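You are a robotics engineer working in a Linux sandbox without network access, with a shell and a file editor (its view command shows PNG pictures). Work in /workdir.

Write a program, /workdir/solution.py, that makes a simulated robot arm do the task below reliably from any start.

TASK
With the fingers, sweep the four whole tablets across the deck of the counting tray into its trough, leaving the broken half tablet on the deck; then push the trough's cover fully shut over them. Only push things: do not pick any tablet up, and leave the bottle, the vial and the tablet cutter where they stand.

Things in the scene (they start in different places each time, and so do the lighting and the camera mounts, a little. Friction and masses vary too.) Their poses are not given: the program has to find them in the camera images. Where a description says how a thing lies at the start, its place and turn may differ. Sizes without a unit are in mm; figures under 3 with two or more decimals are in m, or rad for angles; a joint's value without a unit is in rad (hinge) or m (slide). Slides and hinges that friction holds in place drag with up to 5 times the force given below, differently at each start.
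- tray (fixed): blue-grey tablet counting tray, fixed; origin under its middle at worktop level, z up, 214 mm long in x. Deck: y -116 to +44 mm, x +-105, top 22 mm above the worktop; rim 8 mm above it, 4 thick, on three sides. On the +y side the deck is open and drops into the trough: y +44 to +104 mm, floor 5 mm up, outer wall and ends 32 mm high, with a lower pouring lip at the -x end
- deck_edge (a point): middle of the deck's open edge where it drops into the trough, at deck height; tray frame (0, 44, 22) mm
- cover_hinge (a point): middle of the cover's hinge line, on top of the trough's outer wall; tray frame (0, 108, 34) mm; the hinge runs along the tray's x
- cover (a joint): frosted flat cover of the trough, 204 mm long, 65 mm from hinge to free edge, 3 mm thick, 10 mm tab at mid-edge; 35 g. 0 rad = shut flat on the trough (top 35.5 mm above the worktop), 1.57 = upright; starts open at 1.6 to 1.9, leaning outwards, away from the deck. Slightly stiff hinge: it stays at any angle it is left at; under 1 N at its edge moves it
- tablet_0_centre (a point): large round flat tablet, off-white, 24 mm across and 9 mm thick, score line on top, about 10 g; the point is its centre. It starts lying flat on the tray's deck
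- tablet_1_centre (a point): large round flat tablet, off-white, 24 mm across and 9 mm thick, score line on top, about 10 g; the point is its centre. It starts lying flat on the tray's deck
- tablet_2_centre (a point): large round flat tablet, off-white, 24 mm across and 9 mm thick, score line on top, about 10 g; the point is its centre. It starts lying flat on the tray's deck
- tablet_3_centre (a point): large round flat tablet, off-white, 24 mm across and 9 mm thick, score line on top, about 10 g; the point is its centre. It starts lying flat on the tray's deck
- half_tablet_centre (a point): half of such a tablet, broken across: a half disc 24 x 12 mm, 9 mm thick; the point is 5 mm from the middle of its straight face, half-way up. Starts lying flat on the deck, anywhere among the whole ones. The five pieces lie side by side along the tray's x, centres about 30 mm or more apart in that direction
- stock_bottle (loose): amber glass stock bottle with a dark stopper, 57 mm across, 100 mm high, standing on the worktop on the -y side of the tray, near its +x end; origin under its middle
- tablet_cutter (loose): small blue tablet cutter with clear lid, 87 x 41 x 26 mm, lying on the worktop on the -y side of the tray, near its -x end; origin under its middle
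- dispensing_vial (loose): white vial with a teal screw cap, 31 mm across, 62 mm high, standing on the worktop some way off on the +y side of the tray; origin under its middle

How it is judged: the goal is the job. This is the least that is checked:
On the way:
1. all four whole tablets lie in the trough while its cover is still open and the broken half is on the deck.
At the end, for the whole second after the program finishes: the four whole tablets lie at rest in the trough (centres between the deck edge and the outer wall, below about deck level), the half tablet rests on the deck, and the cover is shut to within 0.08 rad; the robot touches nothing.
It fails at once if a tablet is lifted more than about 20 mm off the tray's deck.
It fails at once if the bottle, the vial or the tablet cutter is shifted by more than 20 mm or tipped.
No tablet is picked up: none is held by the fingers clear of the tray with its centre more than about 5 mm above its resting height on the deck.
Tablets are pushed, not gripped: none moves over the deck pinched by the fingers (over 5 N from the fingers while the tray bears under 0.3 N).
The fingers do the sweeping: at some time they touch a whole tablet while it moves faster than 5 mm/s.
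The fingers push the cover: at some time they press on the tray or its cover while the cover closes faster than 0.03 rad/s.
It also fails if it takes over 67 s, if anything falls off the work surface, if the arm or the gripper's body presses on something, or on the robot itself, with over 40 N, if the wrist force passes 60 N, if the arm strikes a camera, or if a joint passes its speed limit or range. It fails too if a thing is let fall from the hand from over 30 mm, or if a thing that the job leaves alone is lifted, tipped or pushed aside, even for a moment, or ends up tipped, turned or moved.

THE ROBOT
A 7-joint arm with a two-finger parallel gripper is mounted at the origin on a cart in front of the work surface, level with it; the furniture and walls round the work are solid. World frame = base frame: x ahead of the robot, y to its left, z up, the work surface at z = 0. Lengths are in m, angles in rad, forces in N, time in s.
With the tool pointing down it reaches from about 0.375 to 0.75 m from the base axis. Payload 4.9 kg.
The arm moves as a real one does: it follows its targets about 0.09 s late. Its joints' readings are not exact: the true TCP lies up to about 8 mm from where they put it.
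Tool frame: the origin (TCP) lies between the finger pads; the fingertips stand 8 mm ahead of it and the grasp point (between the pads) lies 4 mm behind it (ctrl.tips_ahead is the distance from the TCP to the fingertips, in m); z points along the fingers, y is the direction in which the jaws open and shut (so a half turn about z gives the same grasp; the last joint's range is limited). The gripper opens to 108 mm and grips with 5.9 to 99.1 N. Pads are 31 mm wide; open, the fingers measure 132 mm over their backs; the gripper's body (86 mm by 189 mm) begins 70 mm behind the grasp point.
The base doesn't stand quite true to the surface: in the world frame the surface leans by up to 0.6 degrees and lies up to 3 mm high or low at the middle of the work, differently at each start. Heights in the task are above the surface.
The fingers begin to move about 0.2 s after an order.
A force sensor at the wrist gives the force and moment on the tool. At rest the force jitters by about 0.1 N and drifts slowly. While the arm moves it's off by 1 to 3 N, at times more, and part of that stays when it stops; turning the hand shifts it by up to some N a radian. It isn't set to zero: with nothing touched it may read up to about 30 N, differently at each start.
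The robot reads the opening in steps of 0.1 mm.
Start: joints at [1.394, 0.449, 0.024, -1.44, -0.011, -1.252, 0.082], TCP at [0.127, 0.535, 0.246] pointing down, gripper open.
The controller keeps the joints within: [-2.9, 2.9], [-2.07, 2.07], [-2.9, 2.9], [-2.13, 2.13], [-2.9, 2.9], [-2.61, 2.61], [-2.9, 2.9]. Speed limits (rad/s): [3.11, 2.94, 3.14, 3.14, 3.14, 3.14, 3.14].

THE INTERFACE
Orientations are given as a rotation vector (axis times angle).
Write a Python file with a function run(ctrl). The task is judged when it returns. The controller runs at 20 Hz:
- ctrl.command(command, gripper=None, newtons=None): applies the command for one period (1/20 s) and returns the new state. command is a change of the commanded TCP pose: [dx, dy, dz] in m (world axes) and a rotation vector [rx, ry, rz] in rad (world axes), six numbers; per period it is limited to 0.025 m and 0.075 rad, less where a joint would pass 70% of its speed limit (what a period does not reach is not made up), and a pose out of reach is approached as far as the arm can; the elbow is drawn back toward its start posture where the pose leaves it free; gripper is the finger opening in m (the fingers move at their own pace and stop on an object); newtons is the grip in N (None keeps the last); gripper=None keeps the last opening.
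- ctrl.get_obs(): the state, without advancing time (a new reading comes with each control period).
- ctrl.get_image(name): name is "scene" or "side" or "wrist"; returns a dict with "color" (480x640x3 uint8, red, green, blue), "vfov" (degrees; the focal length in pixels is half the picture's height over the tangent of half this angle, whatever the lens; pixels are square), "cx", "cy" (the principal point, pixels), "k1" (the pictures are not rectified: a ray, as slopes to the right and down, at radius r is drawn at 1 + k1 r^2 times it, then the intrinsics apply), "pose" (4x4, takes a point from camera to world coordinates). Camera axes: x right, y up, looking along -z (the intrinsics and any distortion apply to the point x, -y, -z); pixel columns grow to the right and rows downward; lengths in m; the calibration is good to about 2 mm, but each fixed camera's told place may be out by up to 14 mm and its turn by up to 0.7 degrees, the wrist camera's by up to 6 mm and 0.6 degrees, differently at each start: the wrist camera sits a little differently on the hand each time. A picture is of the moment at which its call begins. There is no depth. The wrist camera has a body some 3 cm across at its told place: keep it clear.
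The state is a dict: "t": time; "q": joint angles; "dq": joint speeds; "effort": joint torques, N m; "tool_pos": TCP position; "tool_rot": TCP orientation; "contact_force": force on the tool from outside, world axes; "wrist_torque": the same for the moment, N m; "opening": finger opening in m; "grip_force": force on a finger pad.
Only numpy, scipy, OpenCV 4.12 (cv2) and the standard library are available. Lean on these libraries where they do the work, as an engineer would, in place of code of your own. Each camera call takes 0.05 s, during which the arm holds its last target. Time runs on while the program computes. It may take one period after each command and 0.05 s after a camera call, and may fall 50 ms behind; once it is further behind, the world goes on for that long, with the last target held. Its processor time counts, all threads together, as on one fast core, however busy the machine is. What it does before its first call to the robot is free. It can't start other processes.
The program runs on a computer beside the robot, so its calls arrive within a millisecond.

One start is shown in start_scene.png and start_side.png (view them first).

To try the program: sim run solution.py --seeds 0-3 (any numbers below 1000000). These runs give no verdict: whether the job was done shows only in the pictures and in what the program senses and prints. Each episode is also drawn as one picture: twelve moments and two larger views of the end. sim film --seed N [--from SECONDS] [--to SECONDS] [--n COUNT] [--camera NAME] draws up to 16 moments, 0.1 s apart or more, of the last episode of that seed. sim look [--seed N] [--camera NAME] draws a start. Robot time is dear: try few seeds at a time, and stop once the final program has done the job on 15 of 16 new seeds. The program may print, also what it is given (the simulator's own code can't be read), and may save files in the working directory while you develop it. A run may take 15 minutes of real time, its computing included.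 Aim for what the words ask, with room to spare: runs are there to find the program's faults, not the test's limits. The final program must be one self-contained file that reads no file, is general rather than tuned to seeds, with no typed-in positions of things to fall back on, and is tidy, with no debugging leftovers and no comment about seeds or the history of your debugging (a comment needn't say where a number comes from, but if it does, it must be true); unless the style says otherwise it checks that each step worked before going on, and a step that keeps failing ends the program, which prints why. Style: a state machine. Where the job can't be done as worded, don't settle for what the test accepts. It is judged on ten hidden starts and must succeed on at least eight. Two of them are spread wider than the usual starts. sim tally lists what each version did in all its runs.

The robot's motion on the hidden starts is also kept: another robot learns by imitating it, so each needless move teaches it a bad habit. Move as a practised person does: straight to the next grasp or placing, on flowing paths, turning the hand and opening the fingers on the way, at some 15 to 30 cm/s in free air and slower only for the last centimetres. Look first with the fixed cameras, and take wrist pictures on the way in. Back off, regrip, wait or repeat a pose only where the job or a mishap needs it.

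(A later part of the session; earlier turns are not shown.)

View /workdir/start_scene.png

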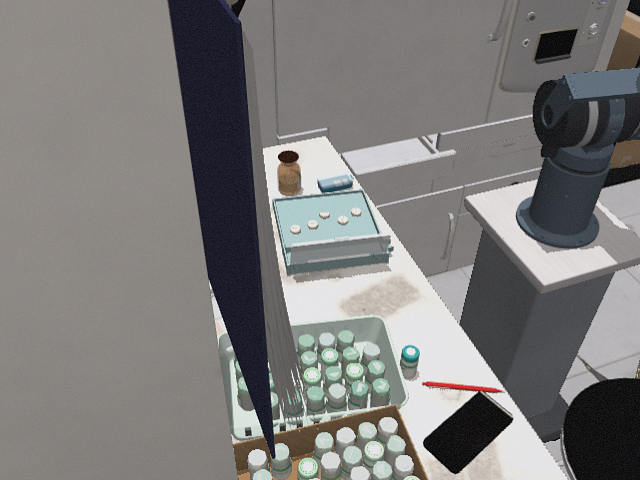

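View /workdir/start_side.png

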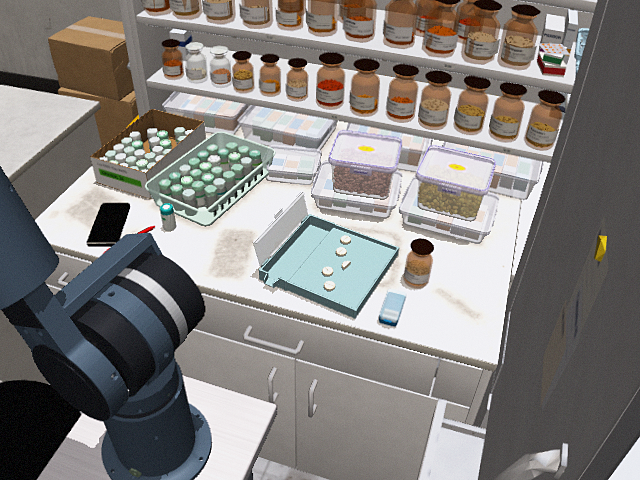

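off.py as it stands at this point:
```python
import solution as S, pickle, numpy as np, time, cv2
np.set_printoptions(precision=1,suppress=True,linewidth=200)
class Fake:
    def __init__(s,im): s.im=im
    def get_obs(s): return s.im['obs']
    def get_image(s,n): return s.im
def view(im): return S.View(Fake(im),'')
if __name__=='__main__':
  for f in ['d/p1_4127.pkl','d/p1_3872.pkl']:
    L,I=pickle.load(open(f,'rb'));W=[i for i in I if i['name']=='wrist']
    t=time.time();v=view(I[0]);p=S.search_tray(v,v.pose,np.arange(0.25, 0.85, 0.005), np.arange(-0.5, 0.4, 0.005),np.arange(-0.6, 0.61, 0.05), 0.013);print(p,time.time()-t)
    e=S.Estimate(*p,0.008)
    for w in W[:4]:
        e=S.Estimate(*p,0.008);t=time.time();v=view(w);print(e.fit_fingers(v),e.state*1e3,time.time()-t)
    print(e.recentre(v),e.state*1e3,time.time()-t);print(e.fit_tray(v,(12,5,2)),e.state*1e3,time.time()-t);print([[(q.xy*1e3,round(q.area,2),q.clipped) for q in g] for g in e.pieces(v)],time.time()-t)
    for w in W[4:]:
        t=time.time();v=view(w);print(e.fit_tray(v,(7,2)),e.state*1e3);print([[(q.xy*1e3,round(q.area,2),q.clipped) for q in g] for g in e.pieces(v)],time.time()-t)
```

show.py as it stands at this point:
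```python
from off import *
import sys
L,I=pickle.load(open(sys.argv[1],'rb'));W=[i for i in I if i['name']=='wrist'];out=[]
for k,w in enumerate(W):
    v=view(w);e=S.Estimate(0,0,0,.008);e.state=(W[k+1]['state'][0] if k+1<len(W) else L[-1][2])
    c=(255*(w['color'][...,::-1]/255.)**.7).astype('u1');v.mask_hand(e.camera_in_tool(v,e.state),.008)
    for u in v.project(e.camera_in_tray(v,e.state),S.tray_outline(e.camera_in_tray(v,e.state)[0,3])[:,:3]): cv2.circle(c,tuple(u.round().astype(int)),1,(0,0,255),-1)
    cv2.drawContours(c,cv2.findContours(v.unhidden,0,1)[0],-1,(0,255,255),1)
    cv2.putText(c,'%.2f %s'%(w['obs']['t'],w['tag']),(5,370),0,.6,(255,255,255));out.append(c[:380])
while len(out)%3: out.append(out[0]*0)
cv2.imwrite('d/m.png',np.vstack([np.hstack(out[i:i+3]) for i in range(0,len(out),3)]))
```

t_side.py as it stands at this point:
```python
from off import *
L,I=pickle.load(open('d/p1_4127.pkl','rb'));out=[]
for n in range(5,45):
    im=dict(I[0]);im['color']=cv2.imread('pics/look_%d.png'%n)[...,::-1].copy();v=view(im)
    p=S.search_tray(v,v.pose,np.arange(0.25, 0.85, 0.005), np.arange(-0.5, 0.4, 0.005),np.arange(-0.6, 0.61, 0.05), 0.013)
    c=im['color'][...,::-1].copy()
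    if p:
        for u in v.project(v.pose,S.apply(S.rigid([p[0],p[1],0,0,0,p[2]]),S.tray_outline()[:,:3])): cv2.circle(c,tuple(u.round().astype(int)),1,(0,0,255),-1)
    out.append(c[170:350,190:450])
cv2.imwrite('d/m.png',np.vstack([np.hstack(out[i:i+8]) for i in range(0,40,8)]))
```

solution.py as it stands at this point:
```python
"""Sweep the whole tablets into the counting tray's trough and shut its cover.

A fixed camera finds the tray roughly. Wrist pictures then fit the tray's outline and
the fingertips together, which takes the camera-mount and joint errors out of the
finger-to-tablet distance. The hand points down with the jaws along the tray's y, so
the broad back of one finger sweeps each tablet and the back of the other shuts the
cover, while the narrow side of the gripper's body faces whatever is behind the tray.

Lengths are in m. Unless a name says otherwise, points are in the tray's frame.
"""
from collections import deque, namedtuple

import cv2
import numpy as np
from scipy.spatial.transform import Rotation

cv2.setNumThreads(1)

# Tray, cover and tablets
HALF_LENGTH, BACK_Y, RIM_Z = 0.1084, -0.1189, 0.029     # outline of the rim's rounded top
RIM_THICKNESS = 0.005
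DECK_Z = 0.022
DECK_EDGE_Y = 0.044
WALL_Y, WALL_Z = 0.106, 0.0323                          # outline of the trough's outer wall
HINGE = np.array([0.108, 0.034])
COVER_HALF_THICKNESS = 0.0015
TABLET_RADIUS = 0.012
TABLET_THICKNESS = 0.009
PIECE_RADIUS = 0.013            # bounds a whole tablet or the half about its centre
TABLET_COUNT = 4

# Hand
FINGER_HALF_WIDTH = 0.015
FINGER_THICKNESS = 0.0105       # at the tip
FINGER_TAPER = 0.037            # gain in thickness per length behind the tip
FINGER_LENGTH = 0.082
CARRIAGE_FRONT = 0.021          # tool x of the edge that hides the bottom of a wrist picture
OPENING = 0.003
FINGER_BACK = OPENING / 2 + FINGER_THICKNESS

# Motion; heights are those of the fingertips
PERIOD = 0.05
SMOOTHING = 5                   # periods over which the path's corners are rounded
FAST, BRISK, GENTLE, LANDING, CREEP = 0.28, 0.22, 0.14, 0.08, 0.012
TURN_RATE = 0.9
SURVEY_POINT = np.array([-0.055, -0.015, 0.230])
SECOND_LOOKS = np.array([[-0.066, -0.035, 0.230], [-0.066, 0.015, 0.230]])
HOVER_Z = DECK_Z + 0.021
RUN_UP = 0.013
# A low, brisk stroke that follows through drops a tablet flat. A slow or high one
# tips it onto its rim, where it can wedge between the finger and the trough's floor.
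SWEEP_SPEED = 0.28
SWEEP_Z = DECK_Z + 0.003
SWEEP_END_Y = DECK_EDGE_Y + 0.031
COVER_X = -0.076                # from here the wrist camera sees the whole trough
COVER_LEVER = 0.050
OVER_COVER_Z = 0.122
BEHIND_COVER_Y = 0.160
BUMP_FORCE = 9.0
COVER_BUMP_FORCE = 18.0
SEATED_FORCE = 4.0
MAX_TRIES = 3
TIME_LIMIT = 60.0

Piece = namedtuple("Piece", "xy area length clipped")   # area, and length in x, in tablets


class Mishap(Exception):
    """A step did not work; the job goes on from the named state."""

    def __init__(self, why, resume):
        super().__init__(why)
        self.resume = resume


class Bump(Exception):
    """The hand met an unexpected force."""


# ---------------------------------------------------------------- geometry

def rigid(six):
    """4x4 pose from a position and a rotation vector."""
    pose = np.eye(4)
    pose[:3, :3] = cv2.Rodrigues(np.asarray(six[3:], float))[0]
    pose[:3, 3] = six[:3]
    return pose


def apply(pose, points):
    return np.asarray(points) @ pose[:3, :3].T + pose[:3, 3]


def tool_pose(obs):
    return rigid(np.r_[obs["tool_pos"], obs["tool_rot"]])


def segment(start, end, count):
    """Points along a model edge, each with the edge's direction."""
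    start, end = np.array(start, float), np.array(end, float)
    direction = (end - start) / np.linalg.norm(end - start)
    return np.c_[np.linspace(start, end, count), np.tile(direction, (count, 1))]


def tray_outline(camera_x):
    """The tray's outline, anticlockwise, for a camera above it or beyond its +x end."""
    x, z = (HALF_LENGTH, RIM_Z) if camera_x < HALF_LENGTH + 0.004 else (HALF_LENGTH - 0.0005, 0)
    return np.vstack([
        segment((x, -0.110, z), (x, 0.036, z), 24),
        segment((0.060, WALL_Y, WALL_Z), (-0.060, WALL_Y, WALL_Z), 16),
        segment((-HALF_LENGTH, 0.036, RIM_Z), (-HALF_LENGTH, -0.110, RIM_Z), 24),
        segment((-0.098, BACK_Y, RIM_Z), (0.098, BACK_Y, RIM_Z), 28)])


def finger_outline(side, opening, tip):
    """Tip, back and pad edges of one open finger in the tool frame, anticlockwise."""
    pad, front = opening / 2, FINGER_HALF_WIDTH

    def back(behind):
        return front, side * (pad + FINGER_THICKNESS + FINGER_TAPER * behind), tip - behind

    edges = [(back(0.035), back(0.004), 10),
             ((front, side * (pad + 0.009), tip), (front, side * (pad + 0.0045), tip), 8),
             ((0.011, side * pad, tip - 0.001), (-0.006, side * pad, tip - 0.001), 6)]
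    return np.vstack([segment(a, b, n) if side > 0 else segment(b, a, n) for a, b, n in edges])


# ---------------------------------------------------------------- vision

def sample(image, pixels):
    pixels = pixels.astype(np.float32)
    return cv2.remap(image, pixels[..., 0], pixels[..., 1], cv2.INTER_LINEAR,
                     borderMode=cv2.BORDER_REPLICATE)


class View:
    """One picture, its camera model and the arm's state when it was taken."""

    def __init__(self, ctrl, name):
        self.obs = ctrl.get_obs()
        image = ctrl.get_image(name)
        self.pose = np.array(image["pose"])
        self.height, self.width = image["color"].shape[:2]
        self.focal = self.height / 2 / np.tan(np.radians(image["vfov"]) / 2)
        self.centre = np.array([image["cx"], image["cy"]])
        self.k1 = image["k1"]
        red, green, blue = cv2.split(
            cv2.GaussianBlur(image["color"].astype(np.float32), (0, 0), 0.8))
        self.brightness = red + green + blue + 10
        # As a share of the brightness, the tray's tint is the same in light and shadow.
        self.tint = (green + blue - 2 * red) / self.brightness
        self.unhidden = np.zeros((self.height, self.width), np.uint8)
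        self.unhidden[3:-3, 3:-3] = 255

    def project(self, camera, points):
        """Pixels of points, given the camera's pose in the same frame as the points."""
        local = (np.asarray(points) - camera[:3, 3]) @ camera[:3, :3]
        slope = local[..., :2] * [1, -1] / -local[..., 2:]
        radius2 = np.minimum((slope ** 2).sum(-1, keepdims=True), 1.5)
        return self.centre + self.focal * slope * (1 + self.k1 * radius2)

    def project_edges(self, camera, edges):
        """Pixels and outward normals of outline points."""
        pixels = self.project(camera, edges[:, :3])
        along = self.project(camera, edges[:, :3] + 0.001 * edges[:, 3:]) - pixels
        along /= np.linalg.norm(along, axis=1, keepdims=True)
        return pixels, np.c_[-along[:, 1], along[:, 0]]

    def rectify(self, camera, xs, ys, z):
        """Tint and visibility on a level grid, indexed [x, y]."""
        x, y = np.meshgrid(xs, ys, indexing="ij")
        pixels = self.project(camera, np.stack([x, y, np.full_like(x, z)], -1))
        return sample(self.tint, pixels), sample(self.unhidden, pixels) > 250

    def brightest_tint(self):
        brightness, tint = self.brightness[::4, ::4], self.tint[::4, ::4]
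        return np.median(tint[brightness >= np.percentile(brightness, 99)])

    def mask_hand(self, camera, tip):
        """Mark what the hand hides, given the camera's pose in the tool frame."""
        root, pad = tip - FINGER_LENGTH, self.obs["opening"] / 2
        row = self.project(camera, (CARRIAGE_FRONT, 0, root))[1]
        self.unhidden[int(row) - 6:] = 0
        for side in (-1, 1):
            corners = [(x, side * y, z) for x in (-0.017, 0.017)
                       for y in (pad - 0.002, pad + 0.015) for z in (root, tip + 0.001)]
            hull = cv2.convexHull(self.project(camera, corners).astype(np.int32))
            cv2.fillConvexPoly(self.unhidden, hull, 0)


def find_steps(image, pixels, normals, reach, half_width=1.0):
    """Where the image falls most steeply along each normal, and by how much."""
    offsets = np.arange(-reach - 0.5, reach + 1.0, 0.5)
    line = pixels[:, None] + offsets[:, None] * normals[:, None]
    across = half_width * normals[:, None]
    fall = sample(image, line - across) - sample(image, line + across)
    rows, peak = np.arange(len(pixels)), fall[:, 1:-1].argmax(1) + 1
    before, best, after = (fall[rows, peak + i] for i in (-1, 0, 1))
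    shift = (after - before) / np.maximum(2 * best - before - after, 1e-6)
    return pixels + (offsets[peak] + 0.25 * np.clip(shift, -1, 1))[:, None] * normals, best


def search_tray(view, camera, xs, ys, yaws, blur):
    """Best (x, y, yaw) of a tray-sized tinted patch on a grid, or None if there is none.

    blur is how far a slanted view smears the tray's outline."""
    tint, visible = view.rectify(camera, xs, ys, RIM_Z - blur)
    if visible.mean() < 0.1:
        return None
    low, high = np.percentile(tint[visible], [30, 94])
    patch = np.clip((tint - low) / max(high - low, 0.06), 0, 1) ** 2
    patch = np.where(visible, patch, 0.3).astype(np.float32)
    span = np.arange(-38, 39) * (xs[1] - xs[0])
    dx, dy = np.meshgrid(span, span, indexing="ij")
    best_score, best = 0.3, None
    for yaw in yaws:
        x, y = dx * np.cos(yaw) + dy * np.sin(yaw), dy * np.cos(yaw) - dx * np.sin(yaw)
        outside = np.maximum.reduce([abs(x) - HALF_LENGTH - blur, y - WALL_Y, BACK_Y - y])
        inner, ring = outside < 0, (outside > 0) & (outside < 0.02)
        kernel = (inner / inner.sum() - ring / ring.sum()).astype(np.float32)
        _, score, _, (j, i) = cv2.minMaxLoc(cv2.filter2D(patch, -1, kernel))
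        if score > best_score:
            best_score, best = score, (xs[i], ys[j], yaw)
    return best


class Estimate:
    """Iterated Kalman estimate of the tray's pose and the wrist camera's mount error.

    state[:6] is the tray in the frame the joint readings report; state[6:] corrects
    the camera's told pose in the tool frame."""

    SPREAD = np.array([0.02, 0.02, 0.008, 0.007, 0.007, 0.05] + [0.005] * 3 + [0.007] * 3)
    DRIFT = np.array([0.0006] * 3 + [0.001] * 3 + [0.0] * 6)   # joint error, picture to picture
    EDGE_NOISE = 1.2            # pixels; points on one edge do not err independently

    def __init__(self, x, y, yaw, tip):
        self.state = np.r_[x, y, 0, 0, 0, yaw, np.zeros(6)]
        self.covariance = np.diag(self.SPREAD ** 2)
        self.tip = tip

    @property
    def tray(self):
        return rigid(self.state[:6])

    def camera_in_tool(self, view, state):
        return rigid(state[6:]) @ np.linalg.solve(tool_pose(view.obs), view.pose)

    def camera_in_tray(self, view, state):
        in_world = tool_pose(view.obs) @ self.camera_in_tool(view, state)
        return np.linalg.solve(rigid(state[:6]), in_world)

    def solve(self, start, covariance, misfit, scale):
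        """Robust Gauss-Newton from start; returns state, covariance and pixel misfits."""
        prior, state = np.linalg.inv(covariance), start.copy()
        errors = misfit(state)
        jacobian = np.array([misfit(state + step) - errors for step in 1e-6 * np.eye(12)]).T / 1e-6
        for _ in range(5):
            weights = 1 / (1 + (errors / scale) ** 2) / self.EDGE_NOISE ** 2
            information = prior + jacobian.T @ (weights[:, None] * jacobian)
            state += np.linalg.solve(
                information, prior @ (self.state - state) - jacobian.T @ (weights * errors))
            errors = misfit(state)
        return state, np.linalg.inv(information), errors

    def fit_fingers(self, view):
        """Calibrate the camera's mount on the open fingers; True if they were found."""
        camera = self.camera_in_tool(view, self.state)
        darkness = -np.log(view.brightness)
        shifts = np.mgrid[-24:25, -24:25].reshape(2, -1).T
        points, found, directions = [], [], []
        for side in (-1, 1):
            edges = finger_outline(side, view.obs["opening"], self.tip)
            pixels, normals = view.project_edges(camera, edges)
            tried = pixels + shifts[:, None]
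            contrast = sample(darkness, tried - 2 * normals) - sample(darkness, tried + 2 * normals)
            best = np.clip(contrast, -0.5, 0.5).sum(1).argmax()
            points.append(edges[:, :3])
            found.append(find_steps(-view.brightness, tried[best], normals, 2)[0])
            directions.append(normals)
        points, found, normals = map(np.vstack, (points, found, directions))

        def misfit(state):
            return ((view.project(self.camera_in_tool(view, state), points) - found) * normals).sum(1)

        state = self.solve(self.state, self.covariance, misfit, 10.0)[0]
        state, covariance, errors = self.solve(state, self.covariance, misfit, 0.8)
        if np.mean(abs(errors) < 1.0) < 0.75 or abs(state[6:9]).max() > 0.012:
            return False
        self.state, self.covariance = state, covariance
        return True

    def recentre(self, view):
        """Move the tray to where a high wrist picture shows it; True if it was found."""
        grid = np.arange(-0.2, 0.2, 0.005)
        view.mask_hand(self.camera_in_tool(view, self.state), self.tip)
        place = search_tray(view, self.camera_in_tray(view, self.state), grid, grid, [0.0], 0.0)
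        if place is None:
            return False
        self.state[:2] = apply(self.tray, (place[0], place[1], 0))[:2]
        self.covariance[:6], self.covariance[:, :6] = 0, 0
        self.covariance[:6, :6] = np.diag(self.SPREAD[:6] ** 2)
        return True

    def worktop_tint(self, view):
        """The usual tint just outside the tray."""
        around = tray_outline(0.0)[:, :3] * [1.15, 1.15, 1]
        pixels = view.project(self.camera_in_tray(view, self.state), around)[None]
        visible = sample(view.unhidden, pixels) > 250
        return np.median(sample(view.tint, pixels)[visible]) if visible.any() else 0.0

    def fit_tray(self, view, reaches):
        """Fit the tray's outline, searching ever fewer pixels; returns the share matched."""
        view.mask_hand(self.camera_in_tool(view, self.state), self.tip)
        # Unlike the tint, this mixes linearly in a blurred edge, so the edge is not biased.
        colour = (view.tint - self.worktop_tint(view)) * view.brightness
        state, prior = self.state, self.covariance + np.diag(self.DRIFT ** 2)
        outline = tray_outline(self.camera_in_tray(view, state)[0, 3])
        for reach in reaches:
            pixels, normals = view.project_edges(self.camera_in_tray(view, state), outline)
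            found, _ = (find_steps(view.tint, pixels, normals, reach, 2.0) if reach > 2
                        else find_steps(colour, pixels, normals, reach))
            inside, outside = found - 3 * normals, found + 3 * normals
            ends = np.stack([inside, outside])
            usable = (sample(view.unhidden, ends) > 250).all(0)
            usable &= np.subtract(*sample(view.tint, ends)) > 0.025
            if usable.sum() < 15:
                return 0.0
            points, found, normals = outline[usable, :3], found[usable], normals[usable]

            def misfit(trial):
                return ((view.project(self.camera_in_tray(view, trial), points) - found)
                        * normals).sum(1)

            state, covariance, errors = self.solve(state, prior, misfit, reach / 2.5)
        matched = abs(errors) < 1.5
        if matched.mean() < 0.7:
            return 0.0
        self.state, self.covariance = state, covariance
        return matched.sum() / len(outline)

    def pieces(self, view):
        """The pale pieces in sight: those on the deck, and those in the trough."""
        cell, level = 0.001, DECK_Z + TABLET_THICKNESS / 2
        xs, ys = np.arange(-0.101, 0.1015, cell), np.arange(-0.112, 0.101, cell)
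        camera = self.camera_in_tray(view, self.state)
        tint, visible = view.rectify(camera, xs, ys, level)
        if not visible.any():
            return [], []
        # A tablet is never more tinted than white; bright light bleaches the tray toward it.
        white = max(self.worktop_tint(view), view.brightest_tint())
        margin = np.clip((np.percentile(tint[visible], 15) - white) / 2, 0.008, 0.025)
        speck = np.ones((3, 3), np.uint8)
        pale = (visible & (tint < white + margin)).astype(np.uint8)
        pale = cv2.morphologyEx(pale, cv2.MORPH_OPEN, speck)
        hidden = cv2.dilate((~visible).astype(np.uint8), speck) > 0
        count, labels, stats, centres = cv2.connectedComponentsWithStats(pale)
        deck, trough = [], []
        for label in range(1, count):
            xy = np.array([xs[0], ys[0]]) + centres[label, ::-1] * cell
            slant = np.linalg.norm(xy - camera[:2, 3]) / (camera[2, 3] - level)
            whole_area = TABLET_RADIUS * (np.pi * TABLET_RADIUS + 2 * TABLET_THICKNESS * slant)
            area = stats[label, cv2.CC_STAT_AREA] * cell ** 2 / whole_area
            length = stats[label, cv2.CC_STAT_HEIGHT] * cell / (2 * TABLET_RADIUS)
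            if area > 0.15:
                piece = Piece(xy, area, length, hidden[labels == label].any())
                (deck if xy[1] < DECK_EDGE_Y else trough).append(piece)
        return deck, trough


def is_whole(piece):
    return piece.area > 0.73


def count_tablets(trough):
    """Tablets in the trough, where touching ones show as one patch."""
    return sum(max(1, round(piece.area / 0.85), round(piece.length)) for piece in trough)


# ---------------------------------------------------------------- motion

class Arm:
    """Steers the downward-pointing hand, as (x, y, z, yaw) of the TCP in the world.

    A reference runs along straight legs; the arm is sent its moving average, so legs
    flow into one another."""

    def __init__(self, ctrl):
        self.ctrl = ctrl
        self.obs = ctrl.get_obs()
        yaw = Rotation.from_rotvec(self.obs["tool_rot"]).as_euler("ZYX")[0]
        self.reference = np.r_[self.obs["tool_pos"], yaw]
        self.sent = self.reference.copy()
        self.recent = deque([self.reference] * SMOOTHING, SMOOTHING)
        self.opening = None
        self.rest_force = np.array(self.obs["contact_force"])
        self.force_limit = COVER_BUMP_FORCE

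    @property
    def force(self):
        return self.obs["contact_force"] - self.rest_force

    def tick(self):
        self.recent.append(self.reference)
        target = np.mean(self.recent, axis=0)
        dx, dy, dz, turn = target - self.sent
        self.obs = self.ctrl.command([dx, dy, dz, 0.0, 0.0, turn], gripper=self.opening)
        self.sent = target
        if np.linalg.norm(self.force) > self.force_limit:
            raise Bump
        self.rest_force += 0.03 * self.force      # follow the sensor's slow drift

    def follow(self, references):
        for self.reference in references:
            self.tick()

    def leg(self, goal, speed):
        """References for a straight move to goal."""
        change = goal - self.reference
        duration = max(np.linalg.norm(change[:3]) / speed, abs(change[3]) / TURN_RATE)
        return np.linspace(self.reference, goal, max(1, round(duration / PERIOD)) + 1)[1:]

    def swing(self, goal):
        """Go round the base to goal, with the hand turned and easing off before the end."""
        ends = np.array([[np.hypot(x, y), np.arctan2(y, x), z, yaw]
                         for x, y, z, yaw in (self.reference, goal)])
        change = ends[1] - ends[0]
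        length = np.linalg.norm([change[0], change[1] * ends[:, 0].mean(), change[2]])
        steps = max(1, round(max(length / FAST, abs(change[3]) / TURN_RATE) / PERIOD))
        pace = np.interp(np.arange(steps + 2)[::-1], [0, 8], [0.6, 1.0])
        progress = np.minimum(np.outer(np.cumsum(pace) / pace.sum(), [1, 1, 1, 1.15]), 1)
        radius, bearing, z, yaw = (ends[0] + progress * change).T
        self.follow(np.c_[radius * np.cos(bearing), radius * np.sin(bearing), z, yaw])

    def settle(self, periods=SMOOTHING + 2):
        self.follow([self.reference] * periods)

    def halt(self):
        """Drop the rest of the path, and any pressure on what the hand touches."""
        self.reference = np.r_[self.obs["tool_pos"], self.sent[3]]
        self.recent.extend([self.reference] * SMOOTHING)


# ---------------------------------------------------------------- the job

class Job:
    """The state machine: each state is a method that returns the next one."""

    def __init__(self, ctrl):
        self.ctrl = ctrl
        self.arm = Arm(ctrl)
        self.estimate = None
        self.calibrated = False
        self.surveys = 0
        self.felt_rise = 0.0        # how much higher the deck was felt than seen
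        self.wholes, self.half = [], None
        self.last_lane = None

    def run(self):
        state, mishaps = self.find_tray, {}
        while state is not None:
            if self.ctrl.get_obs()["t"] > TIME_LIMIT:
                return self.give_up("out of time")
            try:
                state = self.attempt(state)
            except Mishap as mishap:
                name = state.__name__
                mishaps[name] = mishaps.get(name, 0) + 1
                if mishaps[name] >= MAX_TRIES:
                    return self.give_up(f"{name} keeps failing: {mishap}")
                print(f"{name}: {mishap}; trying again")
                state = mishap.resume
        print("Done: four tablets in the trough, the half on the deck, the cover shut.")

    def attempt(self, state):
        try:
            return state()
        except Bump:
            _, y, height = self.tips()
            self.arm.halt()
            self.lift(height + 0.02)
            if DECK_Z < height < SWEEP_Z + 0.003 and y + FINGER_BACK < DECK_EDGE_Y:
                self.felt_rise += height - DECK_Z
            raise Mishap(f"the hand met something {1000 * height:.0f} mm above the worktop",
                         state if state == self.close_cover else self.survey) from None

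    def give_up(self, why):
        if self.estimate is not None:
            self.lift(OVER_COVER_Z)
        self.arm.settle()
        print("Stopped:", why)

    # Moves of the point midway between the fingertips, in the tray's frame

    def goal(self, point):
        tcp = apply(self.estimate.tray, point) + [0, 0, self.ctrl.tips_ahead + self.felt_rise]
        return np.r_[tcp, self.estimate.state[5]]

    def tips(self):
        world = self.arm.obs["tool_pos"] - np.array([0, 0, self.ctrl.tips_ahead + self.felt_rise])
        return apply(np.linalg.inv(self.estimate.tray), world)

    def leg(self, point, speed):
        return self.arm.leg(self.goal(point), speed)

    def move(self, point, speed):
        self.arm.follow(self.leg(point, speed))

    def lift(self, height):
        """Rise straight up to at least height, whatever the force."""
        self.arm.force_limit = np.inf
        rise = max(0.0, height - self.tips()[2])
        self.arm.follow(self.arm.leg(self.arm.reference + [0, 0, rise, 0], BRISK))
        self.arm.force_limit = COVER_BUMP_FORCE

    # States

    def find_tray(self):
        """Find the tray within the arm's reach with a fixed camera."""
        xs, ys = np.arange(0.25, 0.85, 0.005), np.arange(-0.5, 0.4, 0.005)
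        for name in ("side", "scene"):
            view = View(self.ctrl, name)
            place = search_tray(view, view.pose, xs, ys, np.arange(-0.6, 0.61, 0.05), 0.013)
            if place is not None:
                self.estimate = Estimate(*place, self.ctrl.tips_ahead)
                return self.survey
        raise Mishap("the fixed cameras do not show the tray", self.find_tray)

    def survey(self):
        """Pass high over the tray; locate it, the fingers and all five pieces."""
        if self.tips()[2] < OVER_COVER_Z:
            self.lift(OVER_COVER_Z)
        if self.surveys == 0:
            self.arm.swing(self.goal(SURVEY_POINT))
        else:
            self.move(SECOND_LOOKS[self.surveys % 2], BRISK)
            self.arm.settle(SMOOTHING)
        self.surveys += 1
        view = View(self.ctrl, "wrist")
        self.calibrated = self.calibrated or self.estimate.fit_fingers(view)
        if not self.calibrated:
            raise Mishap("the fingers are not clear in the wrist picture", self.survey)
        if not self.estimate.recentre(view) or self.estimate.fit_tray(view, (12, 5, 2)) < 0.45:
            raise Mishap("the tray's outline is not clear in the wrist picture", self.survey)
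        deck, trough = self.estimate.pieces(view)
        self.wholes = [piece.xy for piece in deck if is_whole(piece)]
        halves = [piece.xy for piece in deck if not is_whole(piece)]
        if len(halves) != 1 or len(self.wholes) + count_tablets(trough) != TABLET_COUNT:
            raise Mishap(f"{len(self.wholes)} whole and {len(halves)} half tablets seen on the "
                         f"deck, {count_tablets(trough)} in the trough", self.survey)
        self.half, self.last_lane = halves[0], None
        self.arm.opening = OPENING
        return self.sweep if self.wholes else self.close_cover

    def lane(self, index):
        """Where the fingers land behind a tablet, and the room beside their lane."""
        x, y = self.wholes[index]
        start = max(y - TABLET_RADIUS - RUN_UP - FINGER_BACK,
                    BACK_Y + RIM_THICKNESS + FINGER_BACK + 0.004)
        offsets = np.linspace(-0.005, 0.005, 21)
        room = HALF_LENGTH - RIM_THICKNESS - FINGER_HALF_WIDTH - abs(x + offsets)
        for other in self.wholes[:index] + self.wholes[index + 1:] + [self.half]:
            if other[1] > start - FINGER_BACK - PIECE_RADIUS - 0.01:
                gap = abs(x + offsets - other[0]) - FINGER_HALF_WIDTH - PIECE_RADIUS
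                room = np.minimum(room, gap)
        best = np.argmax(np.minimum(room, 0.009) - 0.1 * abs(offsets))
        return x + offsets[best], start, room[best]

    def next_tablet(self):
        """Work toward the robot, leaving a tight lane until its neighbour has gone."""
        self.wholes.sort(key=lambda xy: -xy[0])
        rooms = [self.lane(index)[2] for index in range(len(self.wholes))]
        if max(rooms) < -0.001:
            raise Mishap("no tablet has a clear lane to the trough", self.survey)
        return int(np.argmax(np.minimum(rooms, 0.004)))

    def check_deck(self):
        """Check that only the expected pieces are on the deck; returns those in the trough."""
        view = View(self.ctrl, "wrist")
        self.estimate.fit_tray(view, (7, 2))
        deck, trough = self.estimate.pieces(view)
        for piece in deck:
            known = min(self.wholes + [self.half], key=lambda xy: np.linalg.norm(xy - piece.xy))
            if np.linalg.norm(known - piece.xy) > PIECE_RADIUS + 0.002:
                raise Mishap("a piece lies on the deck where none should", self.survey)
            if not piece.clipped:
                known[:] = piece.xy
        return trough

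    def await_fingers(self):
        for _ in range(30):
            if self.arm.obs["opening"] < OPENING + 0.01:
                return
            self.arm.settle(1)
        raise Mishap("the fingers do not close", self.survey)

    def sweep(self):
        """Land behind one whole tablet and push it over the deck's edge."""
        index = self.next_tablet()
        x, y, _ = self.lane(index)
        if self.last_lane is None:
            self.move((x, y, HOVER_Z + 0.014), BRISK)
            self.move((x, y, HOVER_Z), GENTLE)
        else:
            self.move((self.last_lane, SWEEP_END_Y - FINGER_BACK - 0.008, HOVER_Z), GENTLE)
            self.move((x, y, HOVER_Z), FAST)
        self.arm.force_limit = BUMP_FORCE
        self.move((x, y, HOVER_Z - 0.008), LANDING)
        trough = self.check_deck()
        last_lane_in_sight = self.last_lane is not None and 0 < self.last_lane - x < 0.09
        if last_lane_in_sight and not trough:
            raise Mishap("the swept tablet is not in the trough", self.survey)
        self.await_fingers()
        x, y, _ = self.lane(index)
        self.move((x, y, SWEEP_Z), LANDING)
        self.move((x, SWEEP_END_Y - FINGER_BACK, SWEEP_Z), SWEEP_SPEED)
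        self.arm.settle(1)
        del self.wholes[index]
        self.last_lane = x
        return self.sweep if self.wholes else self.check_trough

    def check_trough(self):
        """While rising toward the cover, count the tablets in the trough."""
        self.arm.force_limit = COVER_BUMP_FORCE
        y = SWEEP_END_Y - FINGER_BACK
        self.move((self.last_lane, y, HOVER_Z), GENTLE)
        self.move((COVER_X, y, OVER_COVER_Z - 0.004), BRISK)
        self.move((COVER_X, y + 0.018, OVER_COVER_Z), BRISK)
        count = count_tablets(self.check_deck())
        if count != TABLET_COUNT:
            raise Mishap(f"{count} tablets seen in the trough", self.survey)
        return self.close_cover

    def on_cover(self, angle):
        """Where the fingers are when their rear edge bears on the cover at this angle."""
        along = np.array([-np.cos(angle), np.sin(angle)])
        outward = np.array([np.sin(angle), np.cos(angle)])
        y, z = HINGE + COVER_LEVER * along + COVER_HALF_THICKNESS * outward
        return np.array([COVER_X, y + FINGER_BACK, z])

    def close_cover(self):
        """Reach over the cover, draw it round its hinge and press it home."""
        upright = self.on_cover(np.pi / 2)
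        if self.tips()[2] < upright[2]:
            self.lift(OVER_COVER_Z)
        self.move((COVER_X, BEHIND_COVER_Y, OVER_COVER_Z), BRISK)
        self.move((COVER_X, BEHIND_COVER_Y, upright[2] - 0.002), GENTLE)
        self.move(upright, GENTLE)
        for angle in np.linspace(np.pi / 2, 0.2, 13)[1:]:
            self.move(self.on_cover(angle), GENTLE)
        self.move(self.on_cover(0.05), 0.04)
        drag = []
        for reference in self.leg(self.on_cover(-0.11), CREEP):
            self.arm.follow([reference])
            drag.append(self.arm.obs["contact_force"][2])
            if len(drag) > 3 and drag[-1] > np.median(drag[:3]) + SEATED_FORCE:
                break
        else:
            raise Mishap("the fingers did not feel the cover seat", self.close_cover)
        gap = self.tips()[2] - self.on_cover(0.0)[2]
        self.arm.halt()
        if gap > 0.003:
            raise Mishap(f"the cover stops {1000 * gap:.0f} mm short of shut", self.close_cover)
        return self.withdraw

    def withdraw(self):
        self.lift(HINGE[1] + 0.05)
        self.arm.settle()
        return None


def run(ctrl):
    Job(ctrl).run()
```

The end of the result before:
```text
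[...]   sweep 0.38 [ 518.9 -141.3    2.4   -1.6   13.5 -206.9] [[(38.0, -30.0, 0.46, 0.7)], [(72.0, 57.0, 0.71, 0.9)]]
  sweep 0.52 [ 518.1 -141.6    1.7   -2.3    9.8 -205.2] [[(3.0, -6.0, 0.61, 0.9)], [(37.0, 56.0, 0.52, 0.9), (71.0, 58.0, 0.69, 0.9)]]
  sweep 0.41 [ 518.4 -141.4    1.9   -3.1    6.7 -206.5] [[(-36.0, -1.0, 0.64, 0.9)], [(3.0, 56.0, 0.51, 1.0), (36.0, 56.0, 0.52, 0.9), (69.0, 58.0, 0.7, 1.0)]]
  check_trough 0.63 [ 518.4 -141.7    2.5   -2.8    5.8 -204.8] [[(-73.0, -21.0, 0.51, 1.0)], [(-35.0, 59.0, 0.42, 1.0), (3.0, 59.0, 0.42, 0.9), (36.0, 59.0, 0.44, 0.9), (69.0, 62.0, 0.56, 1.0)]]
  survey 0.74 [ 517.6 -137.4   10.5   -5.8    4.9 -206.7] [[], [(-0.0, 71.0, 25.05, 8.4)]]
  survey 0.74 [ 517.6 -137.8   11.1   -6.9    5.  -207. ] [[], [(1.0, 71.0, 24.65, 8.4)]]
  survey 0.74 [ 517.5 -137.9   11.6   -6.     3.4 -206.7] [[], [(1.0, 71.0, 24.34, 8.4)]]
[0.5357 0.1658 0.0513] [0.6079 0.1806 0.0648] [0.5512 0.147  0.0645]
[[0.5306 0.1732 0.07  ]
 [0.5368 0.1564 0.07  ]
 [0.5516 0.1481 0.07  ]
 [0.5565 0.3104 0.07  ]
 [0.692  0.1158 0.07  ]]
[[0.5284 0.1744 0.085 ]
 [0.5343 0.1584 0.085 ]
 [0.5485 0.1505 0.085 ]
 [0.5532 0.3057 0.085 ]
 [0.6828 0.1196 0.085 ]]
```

```bash
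cd /workdir; sed -i 's/piece.area > 0.73/piece.area > 0.69/' solution.py; cat > ana.py <<'E'
from off import *
import sys,re
def ana(f,seed=''):
    L,I=pickle.load(open(f,'rb'));W=[i for i in I if i['name']=='wrist']
    t=np.array([l[0]['t'] for l in L]);tag=np.array([l[3] for l in L]);F=np.array([l[0]['contact_force'] for l in L]);F=F-np.median(F[tag=='sweep'] if (tag=='sweep').any() else F,0)
    P=np.array([S.apply(np.linalg.inv(S.rigid(l[2][:6])),l[0]['tool_pos']-[0,0,.008]) for l in L])*1e3
    sw=tag=='sweep';edge=sw&(P[:,1]>18)&(P[:,1]<42)&(P[:,2]<30);cc=(tag=='close_cover')
    out=[]
    for w in W:
        e=S.Estimate(0,0,0,.008);e.state,e.covariance=[a.copy() for a in w['state']];v=view(w)
        if w['tag']=='survey':
            if not e.state[6:].any(): e.fit_fingers(v)
            e.recentre(v);q=e.fit_tray(v,(12,5,2))
        else: q=e.fit_tray(v,(7,2))
        out.append((q,e.state.copy(),*e.pieces(v),e.worktop_tint(v)))
    st=L[-1][2]
    print(seed,'T %.1f'%t[-1],'tray',st[[0,1,2,5]]*1e3,'side err',(W[0]['state'][0]-st)[[0,1,5]]*1e3,'mount',st[6:9]*1e3,'fit',[round(float(o[0]),2) for o in out],'z',np.array([o[1][2] for o in out])*1e3)
    if not sw.any(): return
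    print('   minz %.1f'%P[sw,2].min(),'edge z %.1f-%.1f'%(P[edge,2].min(),P[edge,2].max()),'F sweep %.1f'%np.linalg.norm(F[sw],axis=1).max(),'stalls',int((np.diff(t)>0.11).sum()), end=' ')
    if cc.any(): print('seat z %.1f'%P[cc][-1,2],'Fz',F[cc][-8:,2],'pk %.1f'%F[:,2].max(),end='')
    fmt=lambda g:[(*(p.xy*1e3).round().astype(int).tolist(),round(float(p.area),2)) for p in g]
    h0=[p for p in out[0][2] if not S.is_whole(p)]
    hm=[round(float(np.linalg.norm(p.xy-h0[0].xy)*1e3),1) for o in out[1:] for p in o[2] if h0 and not p.clipped and not S.is_whole(p)]
    print('\n   first',fmt(out[0][2]),'\n   last',fmt(out[-1][2]),fmt(out[-1][3]),'half moved',hm)
if __name__=='__main__':
    txt=sys.stdin.read();print('\n'.join(l for l in txt.splitlines() if not re.search('printed:|pkl|drawn',l)))
    for s,f in re.findall(r'seed (\d+): .*?(/workdir/d/r_\d+.pkl)',txt,re.S): ana(f,s)
E
. ./mk.sh; mk; sim run dev.py --seeds 0-3 | tee d/log0.txt | python3 ana.py
```

```text
seed 0: ran (13.45 s)
  peaks (forces smoothed over 0.04 s; joint_speed as a share of its limit): {'wrist_N': 10.68, 'joint_speed': 0.21}
    Done: four tablets in the trough, the half on the deck, the cover shut.
seed 1: ran (13.85 s)
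  peaks (forces smoothed over 0.04 s; joint_speed as a share of its limit): {'wrist_N': 16.54, 'joint_speed': 0.2}
    Done: four tablets in the trough, the half on the deck, the cover shut.
seed 2: ran (13.4 s)
  peaks (forces smoothed over 0.04 s; joint_speed as a share of its limit): {'wrist_N': 12.99, 'joint_speed': 0.21}
    Done: four tablets in the trough, the half on the deck, the cover shut.
seed 3: ran (13.05 s)
  peaks (forces smoothed over 0.04 s; joint_speed as a share of its limit): {'wrist_N': 10.24, 'joint_speed': 0.23}
    Done: four tablets in the trough, the half on the deck, the cover shut.
4 run
0 T 12.2 tray [ 534.9  -40.     3.  -203.3] side err [-14.9  10.   53.3] mount [ 2.8 -1.   1.8] fit [1.0, 0.36, 0.42, 0.53, 0.41, 0.53] z [3.  3.2 3.2 3.1 3.1 3. ]
   minz 24.4 edge z 24.5-26.0 F sweep 3.4 stalls 0 seat z 36.0 Fz [0.9 1.  1.1 1.3 1.1 0.9 1.4 5.8] pk 13.6
   first [(-70, 7, 0.92), (-36, 9, 0.49), (2, -43, 0.88), (38, -14, 0.88), (69, -38, 0.87)] 
   last [(-36, 9, 0.54)] [(-66, 64, 0.82), (2, 65, 0.83), (36, 66, 0.83), (65, 62, 0.82)] half moved [0.3]
1 T 12.6 tray [ 517.7 -141.2    0.8 -206.5] side err [-2.7 -3.8  6.5] mount [1.8 4.6 0.7] fit [0.98, 0.36, 0.41, 0.52, 0.4, 0.54] z [1.2 0.8 0.5 0.6 0.7 0.8]
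   minz 24.0 edge z 24.0-25.3 F sweep 3.3 stalls 0 seat z 34.9 Fz [ 1.3  1.1  1.5  1.5  1.8  1.8  3.2 14. ] pk 19.4
   first [(-73, -21, 0.46), (-37, -3, 0.88), (2, -9, 0.88), (36, -33, 0.86), (70, -40, 0.86)] 
   last [(-73, -21, 0.52)] [(-35, 67, 0.84), (2, 65, 0.86), (35, 63, 0.83), (67, 61, 0.82)] half moved [0.4]
2 T 12.1 tray [ 529.8 -165.8   -0.8 -172.1] side err [20.2 20.8 22.1] mount [ 4.  -0.4 -0.5] fit [0.89, 0.48, 0.53, 0.63, 0.41, 0.54] z [-0.9 -1.2 -1.  -1.  -1.  -0.8]
   minz 24.0 edge z 24.1-25.2 F sweep 3.0 stalls 0 seat z 35.6 Fz [1.5 1.4 1.8 1.6 1.8 1.8 1.7 9. ] pk 16.0
   first [(-72, -3, 0.89), (-38, -7, 0.87), (0, -7, 0.9), (39, -6, 0.91), (71, -16, 0.5)] 
   last [(71, -16, 0.52)] [(-67, 64, 0.79), (-36, 63, 0.86), (0, 65, 0.88), (37, 63, 0.87)] half moved [0.6, 0.5, 0.3]
3 T 11.8 tray [523.7 -13.1  -2.    6.5] side err [ 6.3  3.1 -6.5] mount [-0.7  0.4  2.6] fit [0.96, 0.37, 0.51, 0.37, 0.4, 0.52] z [-2.3 -1.7 -1.7 -1.9 -2.  -2. ]
   minz 24.0 edge z 24.2-25.6 F sweep 3.3 stalls 0 seat z 35.5 Fz [0.6 0.8 0.9 0.9 1.2 1.1 1.1 4.7] pk 13.5
   first [(-74, -5, 0.89), (-37, -12, 0.9), (-2, -34, 0.91), (36, 8, 0.45), (70, 10, 0.89)] 
   last [(36, 8, 0.48)] [(-68, 68, 0.68), (-36, 65, 0.85), (-3, 65, 0.86), (64, 67, 0.69)] half moved [0.3, 0.4, 0.1, 0.1]
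```

```bash
cd /workdir; ls -t pics | head -4; sim film --seed 2 --from 3 --to 13 --n 16 --camera side; python3 show.py $(grep -o '/workdir/d/r_[0-9]*.pkl' d/log0.txt | sed -n 3p)
```

```text
film_14_3.png
film_14_2.png
film_14_1.png
film_14_0.png
picture: /workdir/pics/part_0_2.png
```

View /workdir/pics/part_0_2.png

View /workdir/pics/film_14_0.png

View /workdir/d/m.png

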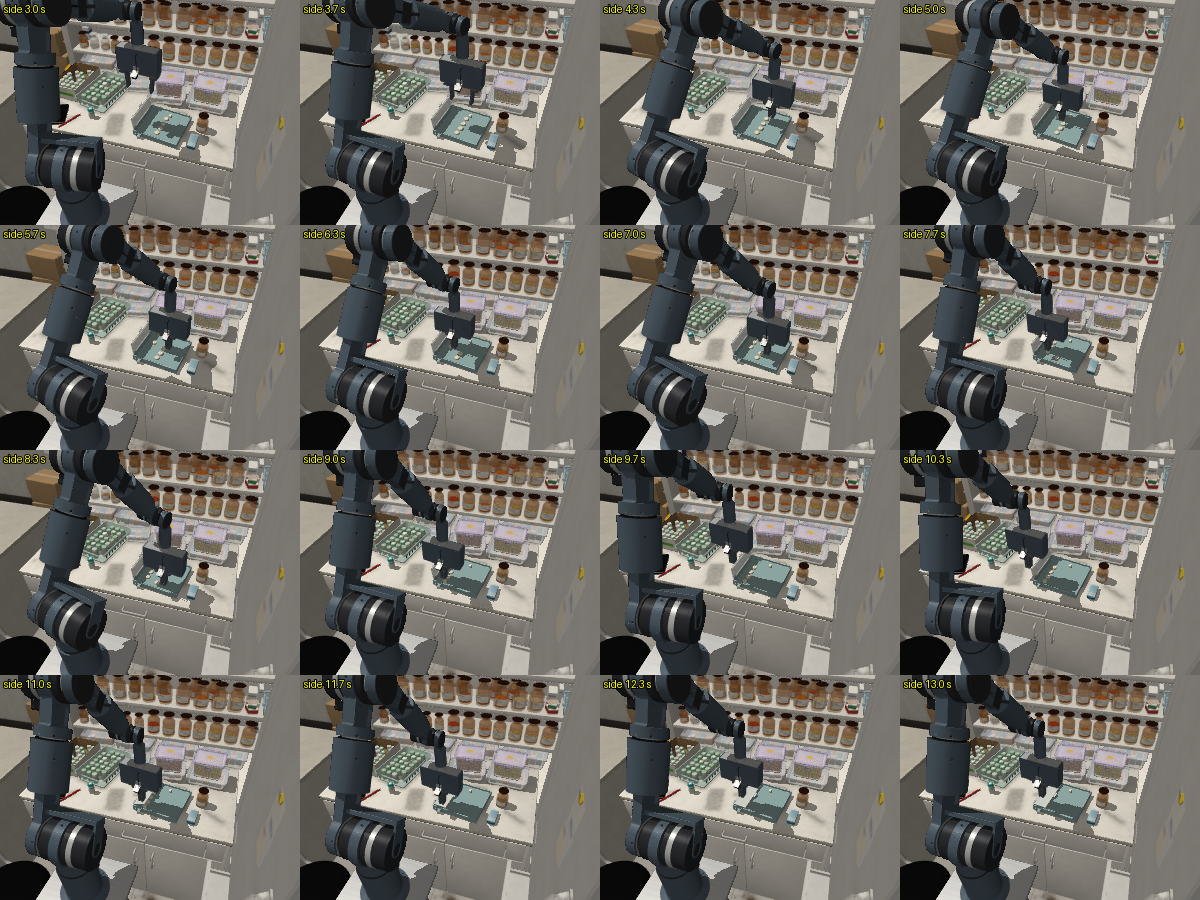

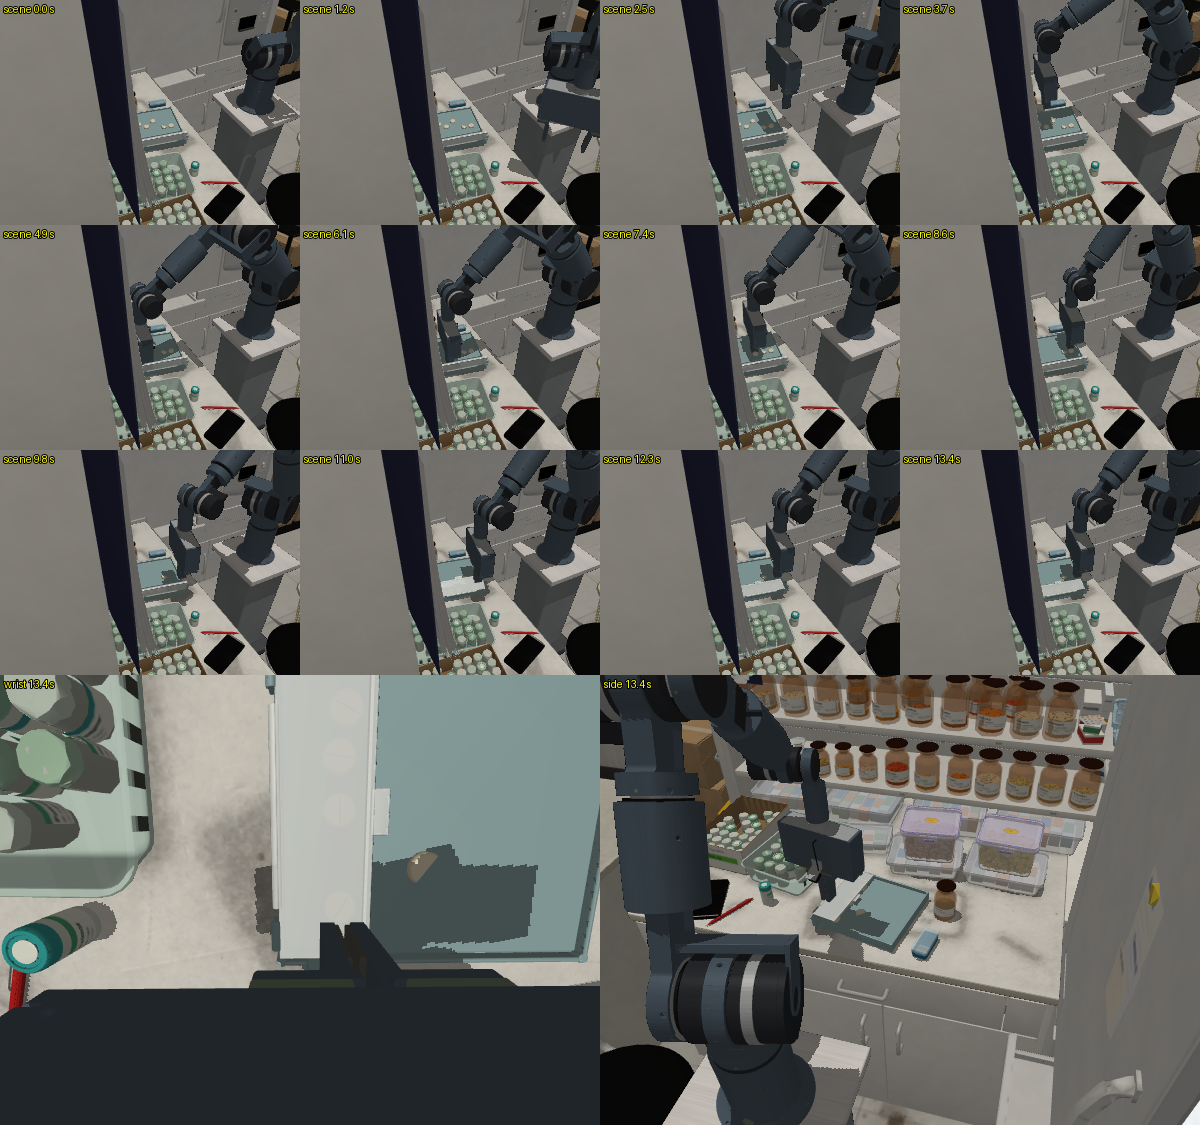

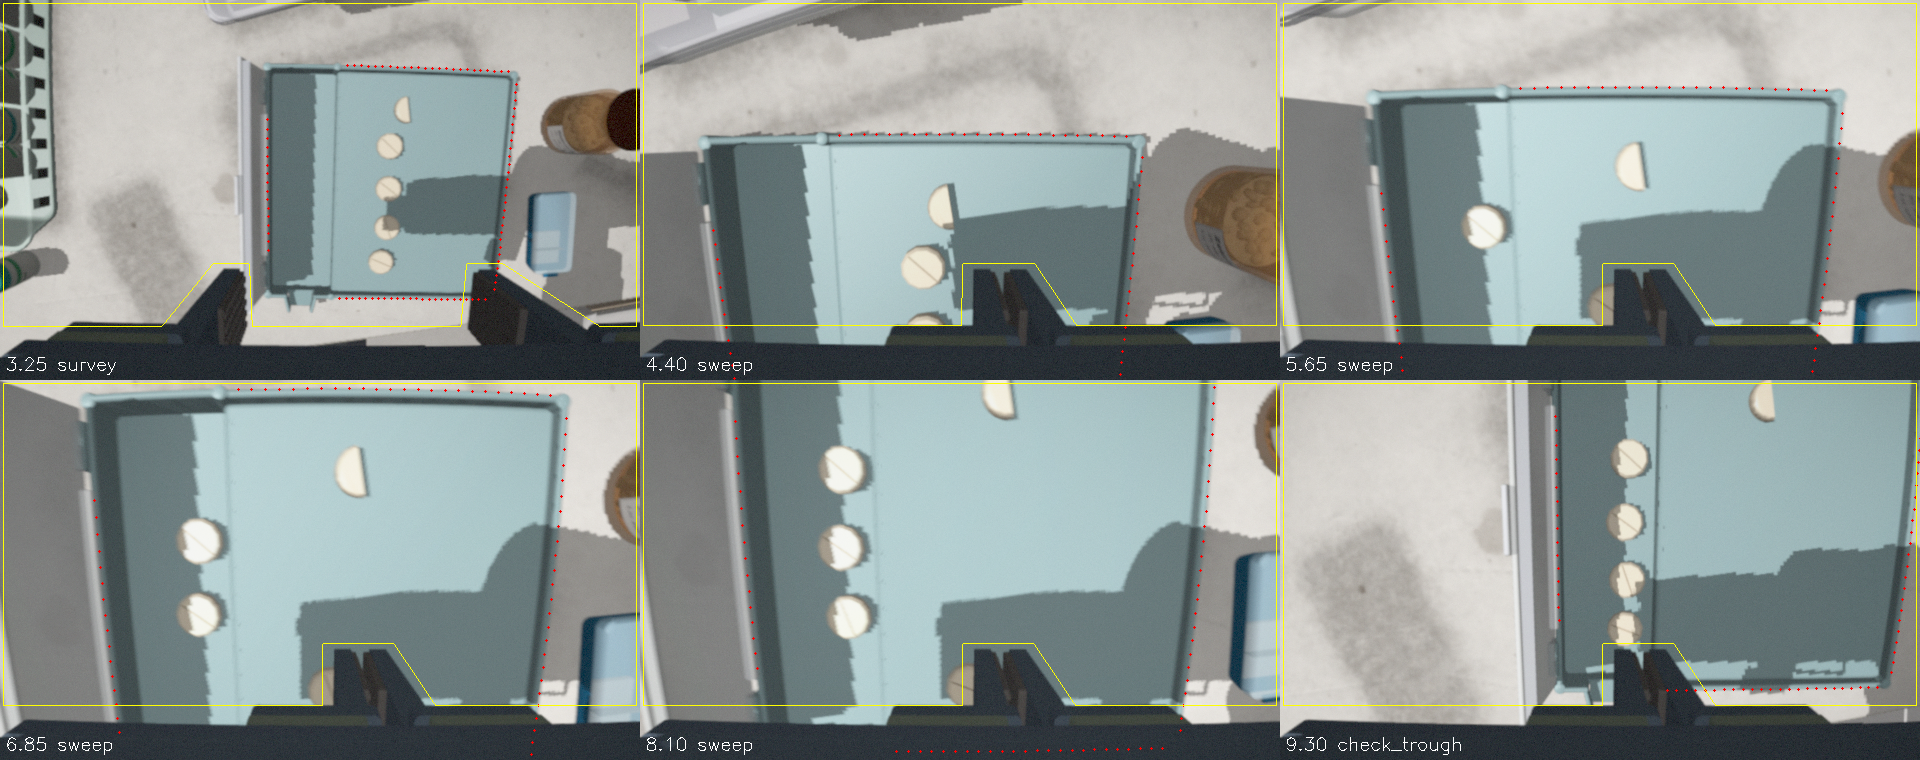

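```bash
cd /workdir; python3 - <<'E'
s=open('solution.py').read()
def rep(a,b):
    global s
    assert s.count(a)==1,a
    s=s.replace(a,b)
rep("0.08, 0.012","0.08, 0.009")
rep("""BUMP_FORCE = 9.0
COVER_BUMP_FORCE = 18.0
SEATED_FORCE = 4.0
""","""
# Forces in N
DECK_BUMP_FORCE = 9.0
BUMP_FORCE = 18.0               # above the drag of the cover's hinge
PRESS_LIMIT = 35.0
SEATED_FORCE = 4.0              # rise over that drag when the cover is home

""")
rep("self.arm.force_limit = BUMP_FORCE","self.arm.force_limit = DECK_BUMP_FORCE")
s=s.replace("COVER_BUMP_FORCE","BUMP_FORCE")
rep("""        self.move(self.on_cover(0.05), 0.04)
""","""        self.move(self.on_cover(0.045), 0.04)
        self.arm.force_limit = PRESS_LIMIT
""")
rep("""        self.move((x, y, SWEEP_Z), LANDING)
""","""        self.move((x, y, SWEEP_Z), LANDING)
        if self.wholes[index][1] - TABLET_RADIUS - FINGER_BACK - y < 0.7 * RUN_UP:
            self.arm.settle(SMOOTHING - 2)      # too near the back rim to round the corner
""")
rep("""        if self.estimate is not None:
            self.lift(OVER_COVER_Z)
        self.arm.settle()
        print("Stopped:", why)
""","""        print("Stopped:", why)
        if self.estimate is not None:
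            self.lift(OVER_COVER_Z)
        self.arm.stop()
""")
rep("""    def settle(self, periods=SMOOTHING + 2):
        self.follow([self.reference] * periods)
""","""    def settle(self, periods):
        self.follow([self.reference] * periods)

    def stop(self):
        \"\"\"Come to rest at the end of the path.\"\"\"
        self.force_limit = np.inf
        self.settle(SMOOTHING + 2)
""")
rep("""        self.lift(HINGE[1] + 0.05)
        self.arm.settle()
""","""        self.lift(HINGE[1] + 0.05)
        self.arm.stop()
""")
open('solution.py','w').write(s)
E
for s in $(seq 200 239); do sim look --seed $s --camera side; done | tail -1
cat > t_side2.py <<'E'
from off import *
import inspect
src=inspect.getsource(S.search_tray).replace("    return best\n","    return best,best_score\n").replace("0.3, None","0.0, None");exec(src,S.__dict__)
L,I=pickle.load(open('d/p1_4127.pkl','rb'));R=[]
for n in range(5,85):
    im=dict(I[0]);im['color']=cv2.imread('pics/look_%d.png'%n)[...,::-1].copy();v=view(im)
    A=(np.arange(0.25, 0.85, 0.005), np.arange(-0.5, 0.4, 0.005),np.arange(-0.6, 0.61, 0.05), 0.013)
    p,sc=S.search_tray(v,v.pose,*A)
    hull=cv2.convexHull(v.project(v.pose,S.apply(S.rigid([p[0],p[1],0,0,0,p[2]]),S.tray_outline(0)[:,:3]*[1.4,1.3,.5])).astype('i4'))
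    cv2.fillConvexPoly(v.unhidden,hull,0);q,s2=S.search_tray(v,v.pose,*A);R.append((*p,sc,s2))
np.set_printoptions(precision=3);R=np.array(R);print(R.min(0),R.max(0),(R[:,3]-R[:,4]).min())
E
python3 t_side2.py
cat > extra_fault.py <<'E'
    n=0
    def move(s,point,speed):
        point=np.array(point,float)
        if point[2]==SWEEP_Z and speed==SWEEP_SPEED:
            s.n+=1
            if s.n==1: point[1]=0.005; print('inject: short stroke')
        if point[2]==SWEEP_Z and speed==LANDING and s.n==3 and not hasattr(s,'b'):
            s.b=1; s.felt_rise=-0.0035; print('inject: height error')
        super().move(point,speed)
    def on_cover(s,a):
        if a==-0.11 and not hasattr(s,'c'): s.c=1; a=0.03; print('inject: no seat')
        return super().on_cover(a)
E
. ./mk.sh; mk extra_fault.py; sim run dev.py --seeds 25 | python3 ana.py
```

```text
picture: /workdir/pics/look_84.png
[ 0.46  -0.235 -0.2    0.551  0.287] [ 0.57  -0.005  0.25   0.841  0.457] 0.1568375825881958
seed 25: ran (14.8 s)
  peaks (forces smoothed over 0.04 s; joint_speed as a share of its limit): {'wrist_N': 19.67, 'joint_speed': 0.2}
    inject: short stroke
    sweep: the hand met something 25 mm above the worktop; trying again
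    sweep: the hand met something 26 mm above the worktop; trying again
    inject: height error
    Stopped: sweep keeps failing: the hand met something 25 mm above the worktop
1 run
25 T 13.5 tray [ 513.6 -202.     1.7  -44.5] side err [11.4 12.  -5.5] mount [1.8 4.5 0.1] fit [0.92, 0.48, 0.53, 0.87, 0.4, 0.87, 0.37] z [1.9 1.5 1.5 1.4 1.6 1.7 1.7]
   minz 21.8 edge z 23.8-25.2 F sweep 29.4 stalls 0 
   first [(-75, -33, 0.9), (-38, -32, 0.91), (-1, 0, 0.92), (37, 0, 0.95), (71, -37, 0.47)] 
   last [(-76, -33, 0.89)] [(-34, 51, 0.68), (1, 53, 0.76), (35, 48, 0.47)] half moved [0.8, 0.6, 0.2, 0.7, 0.4]
```

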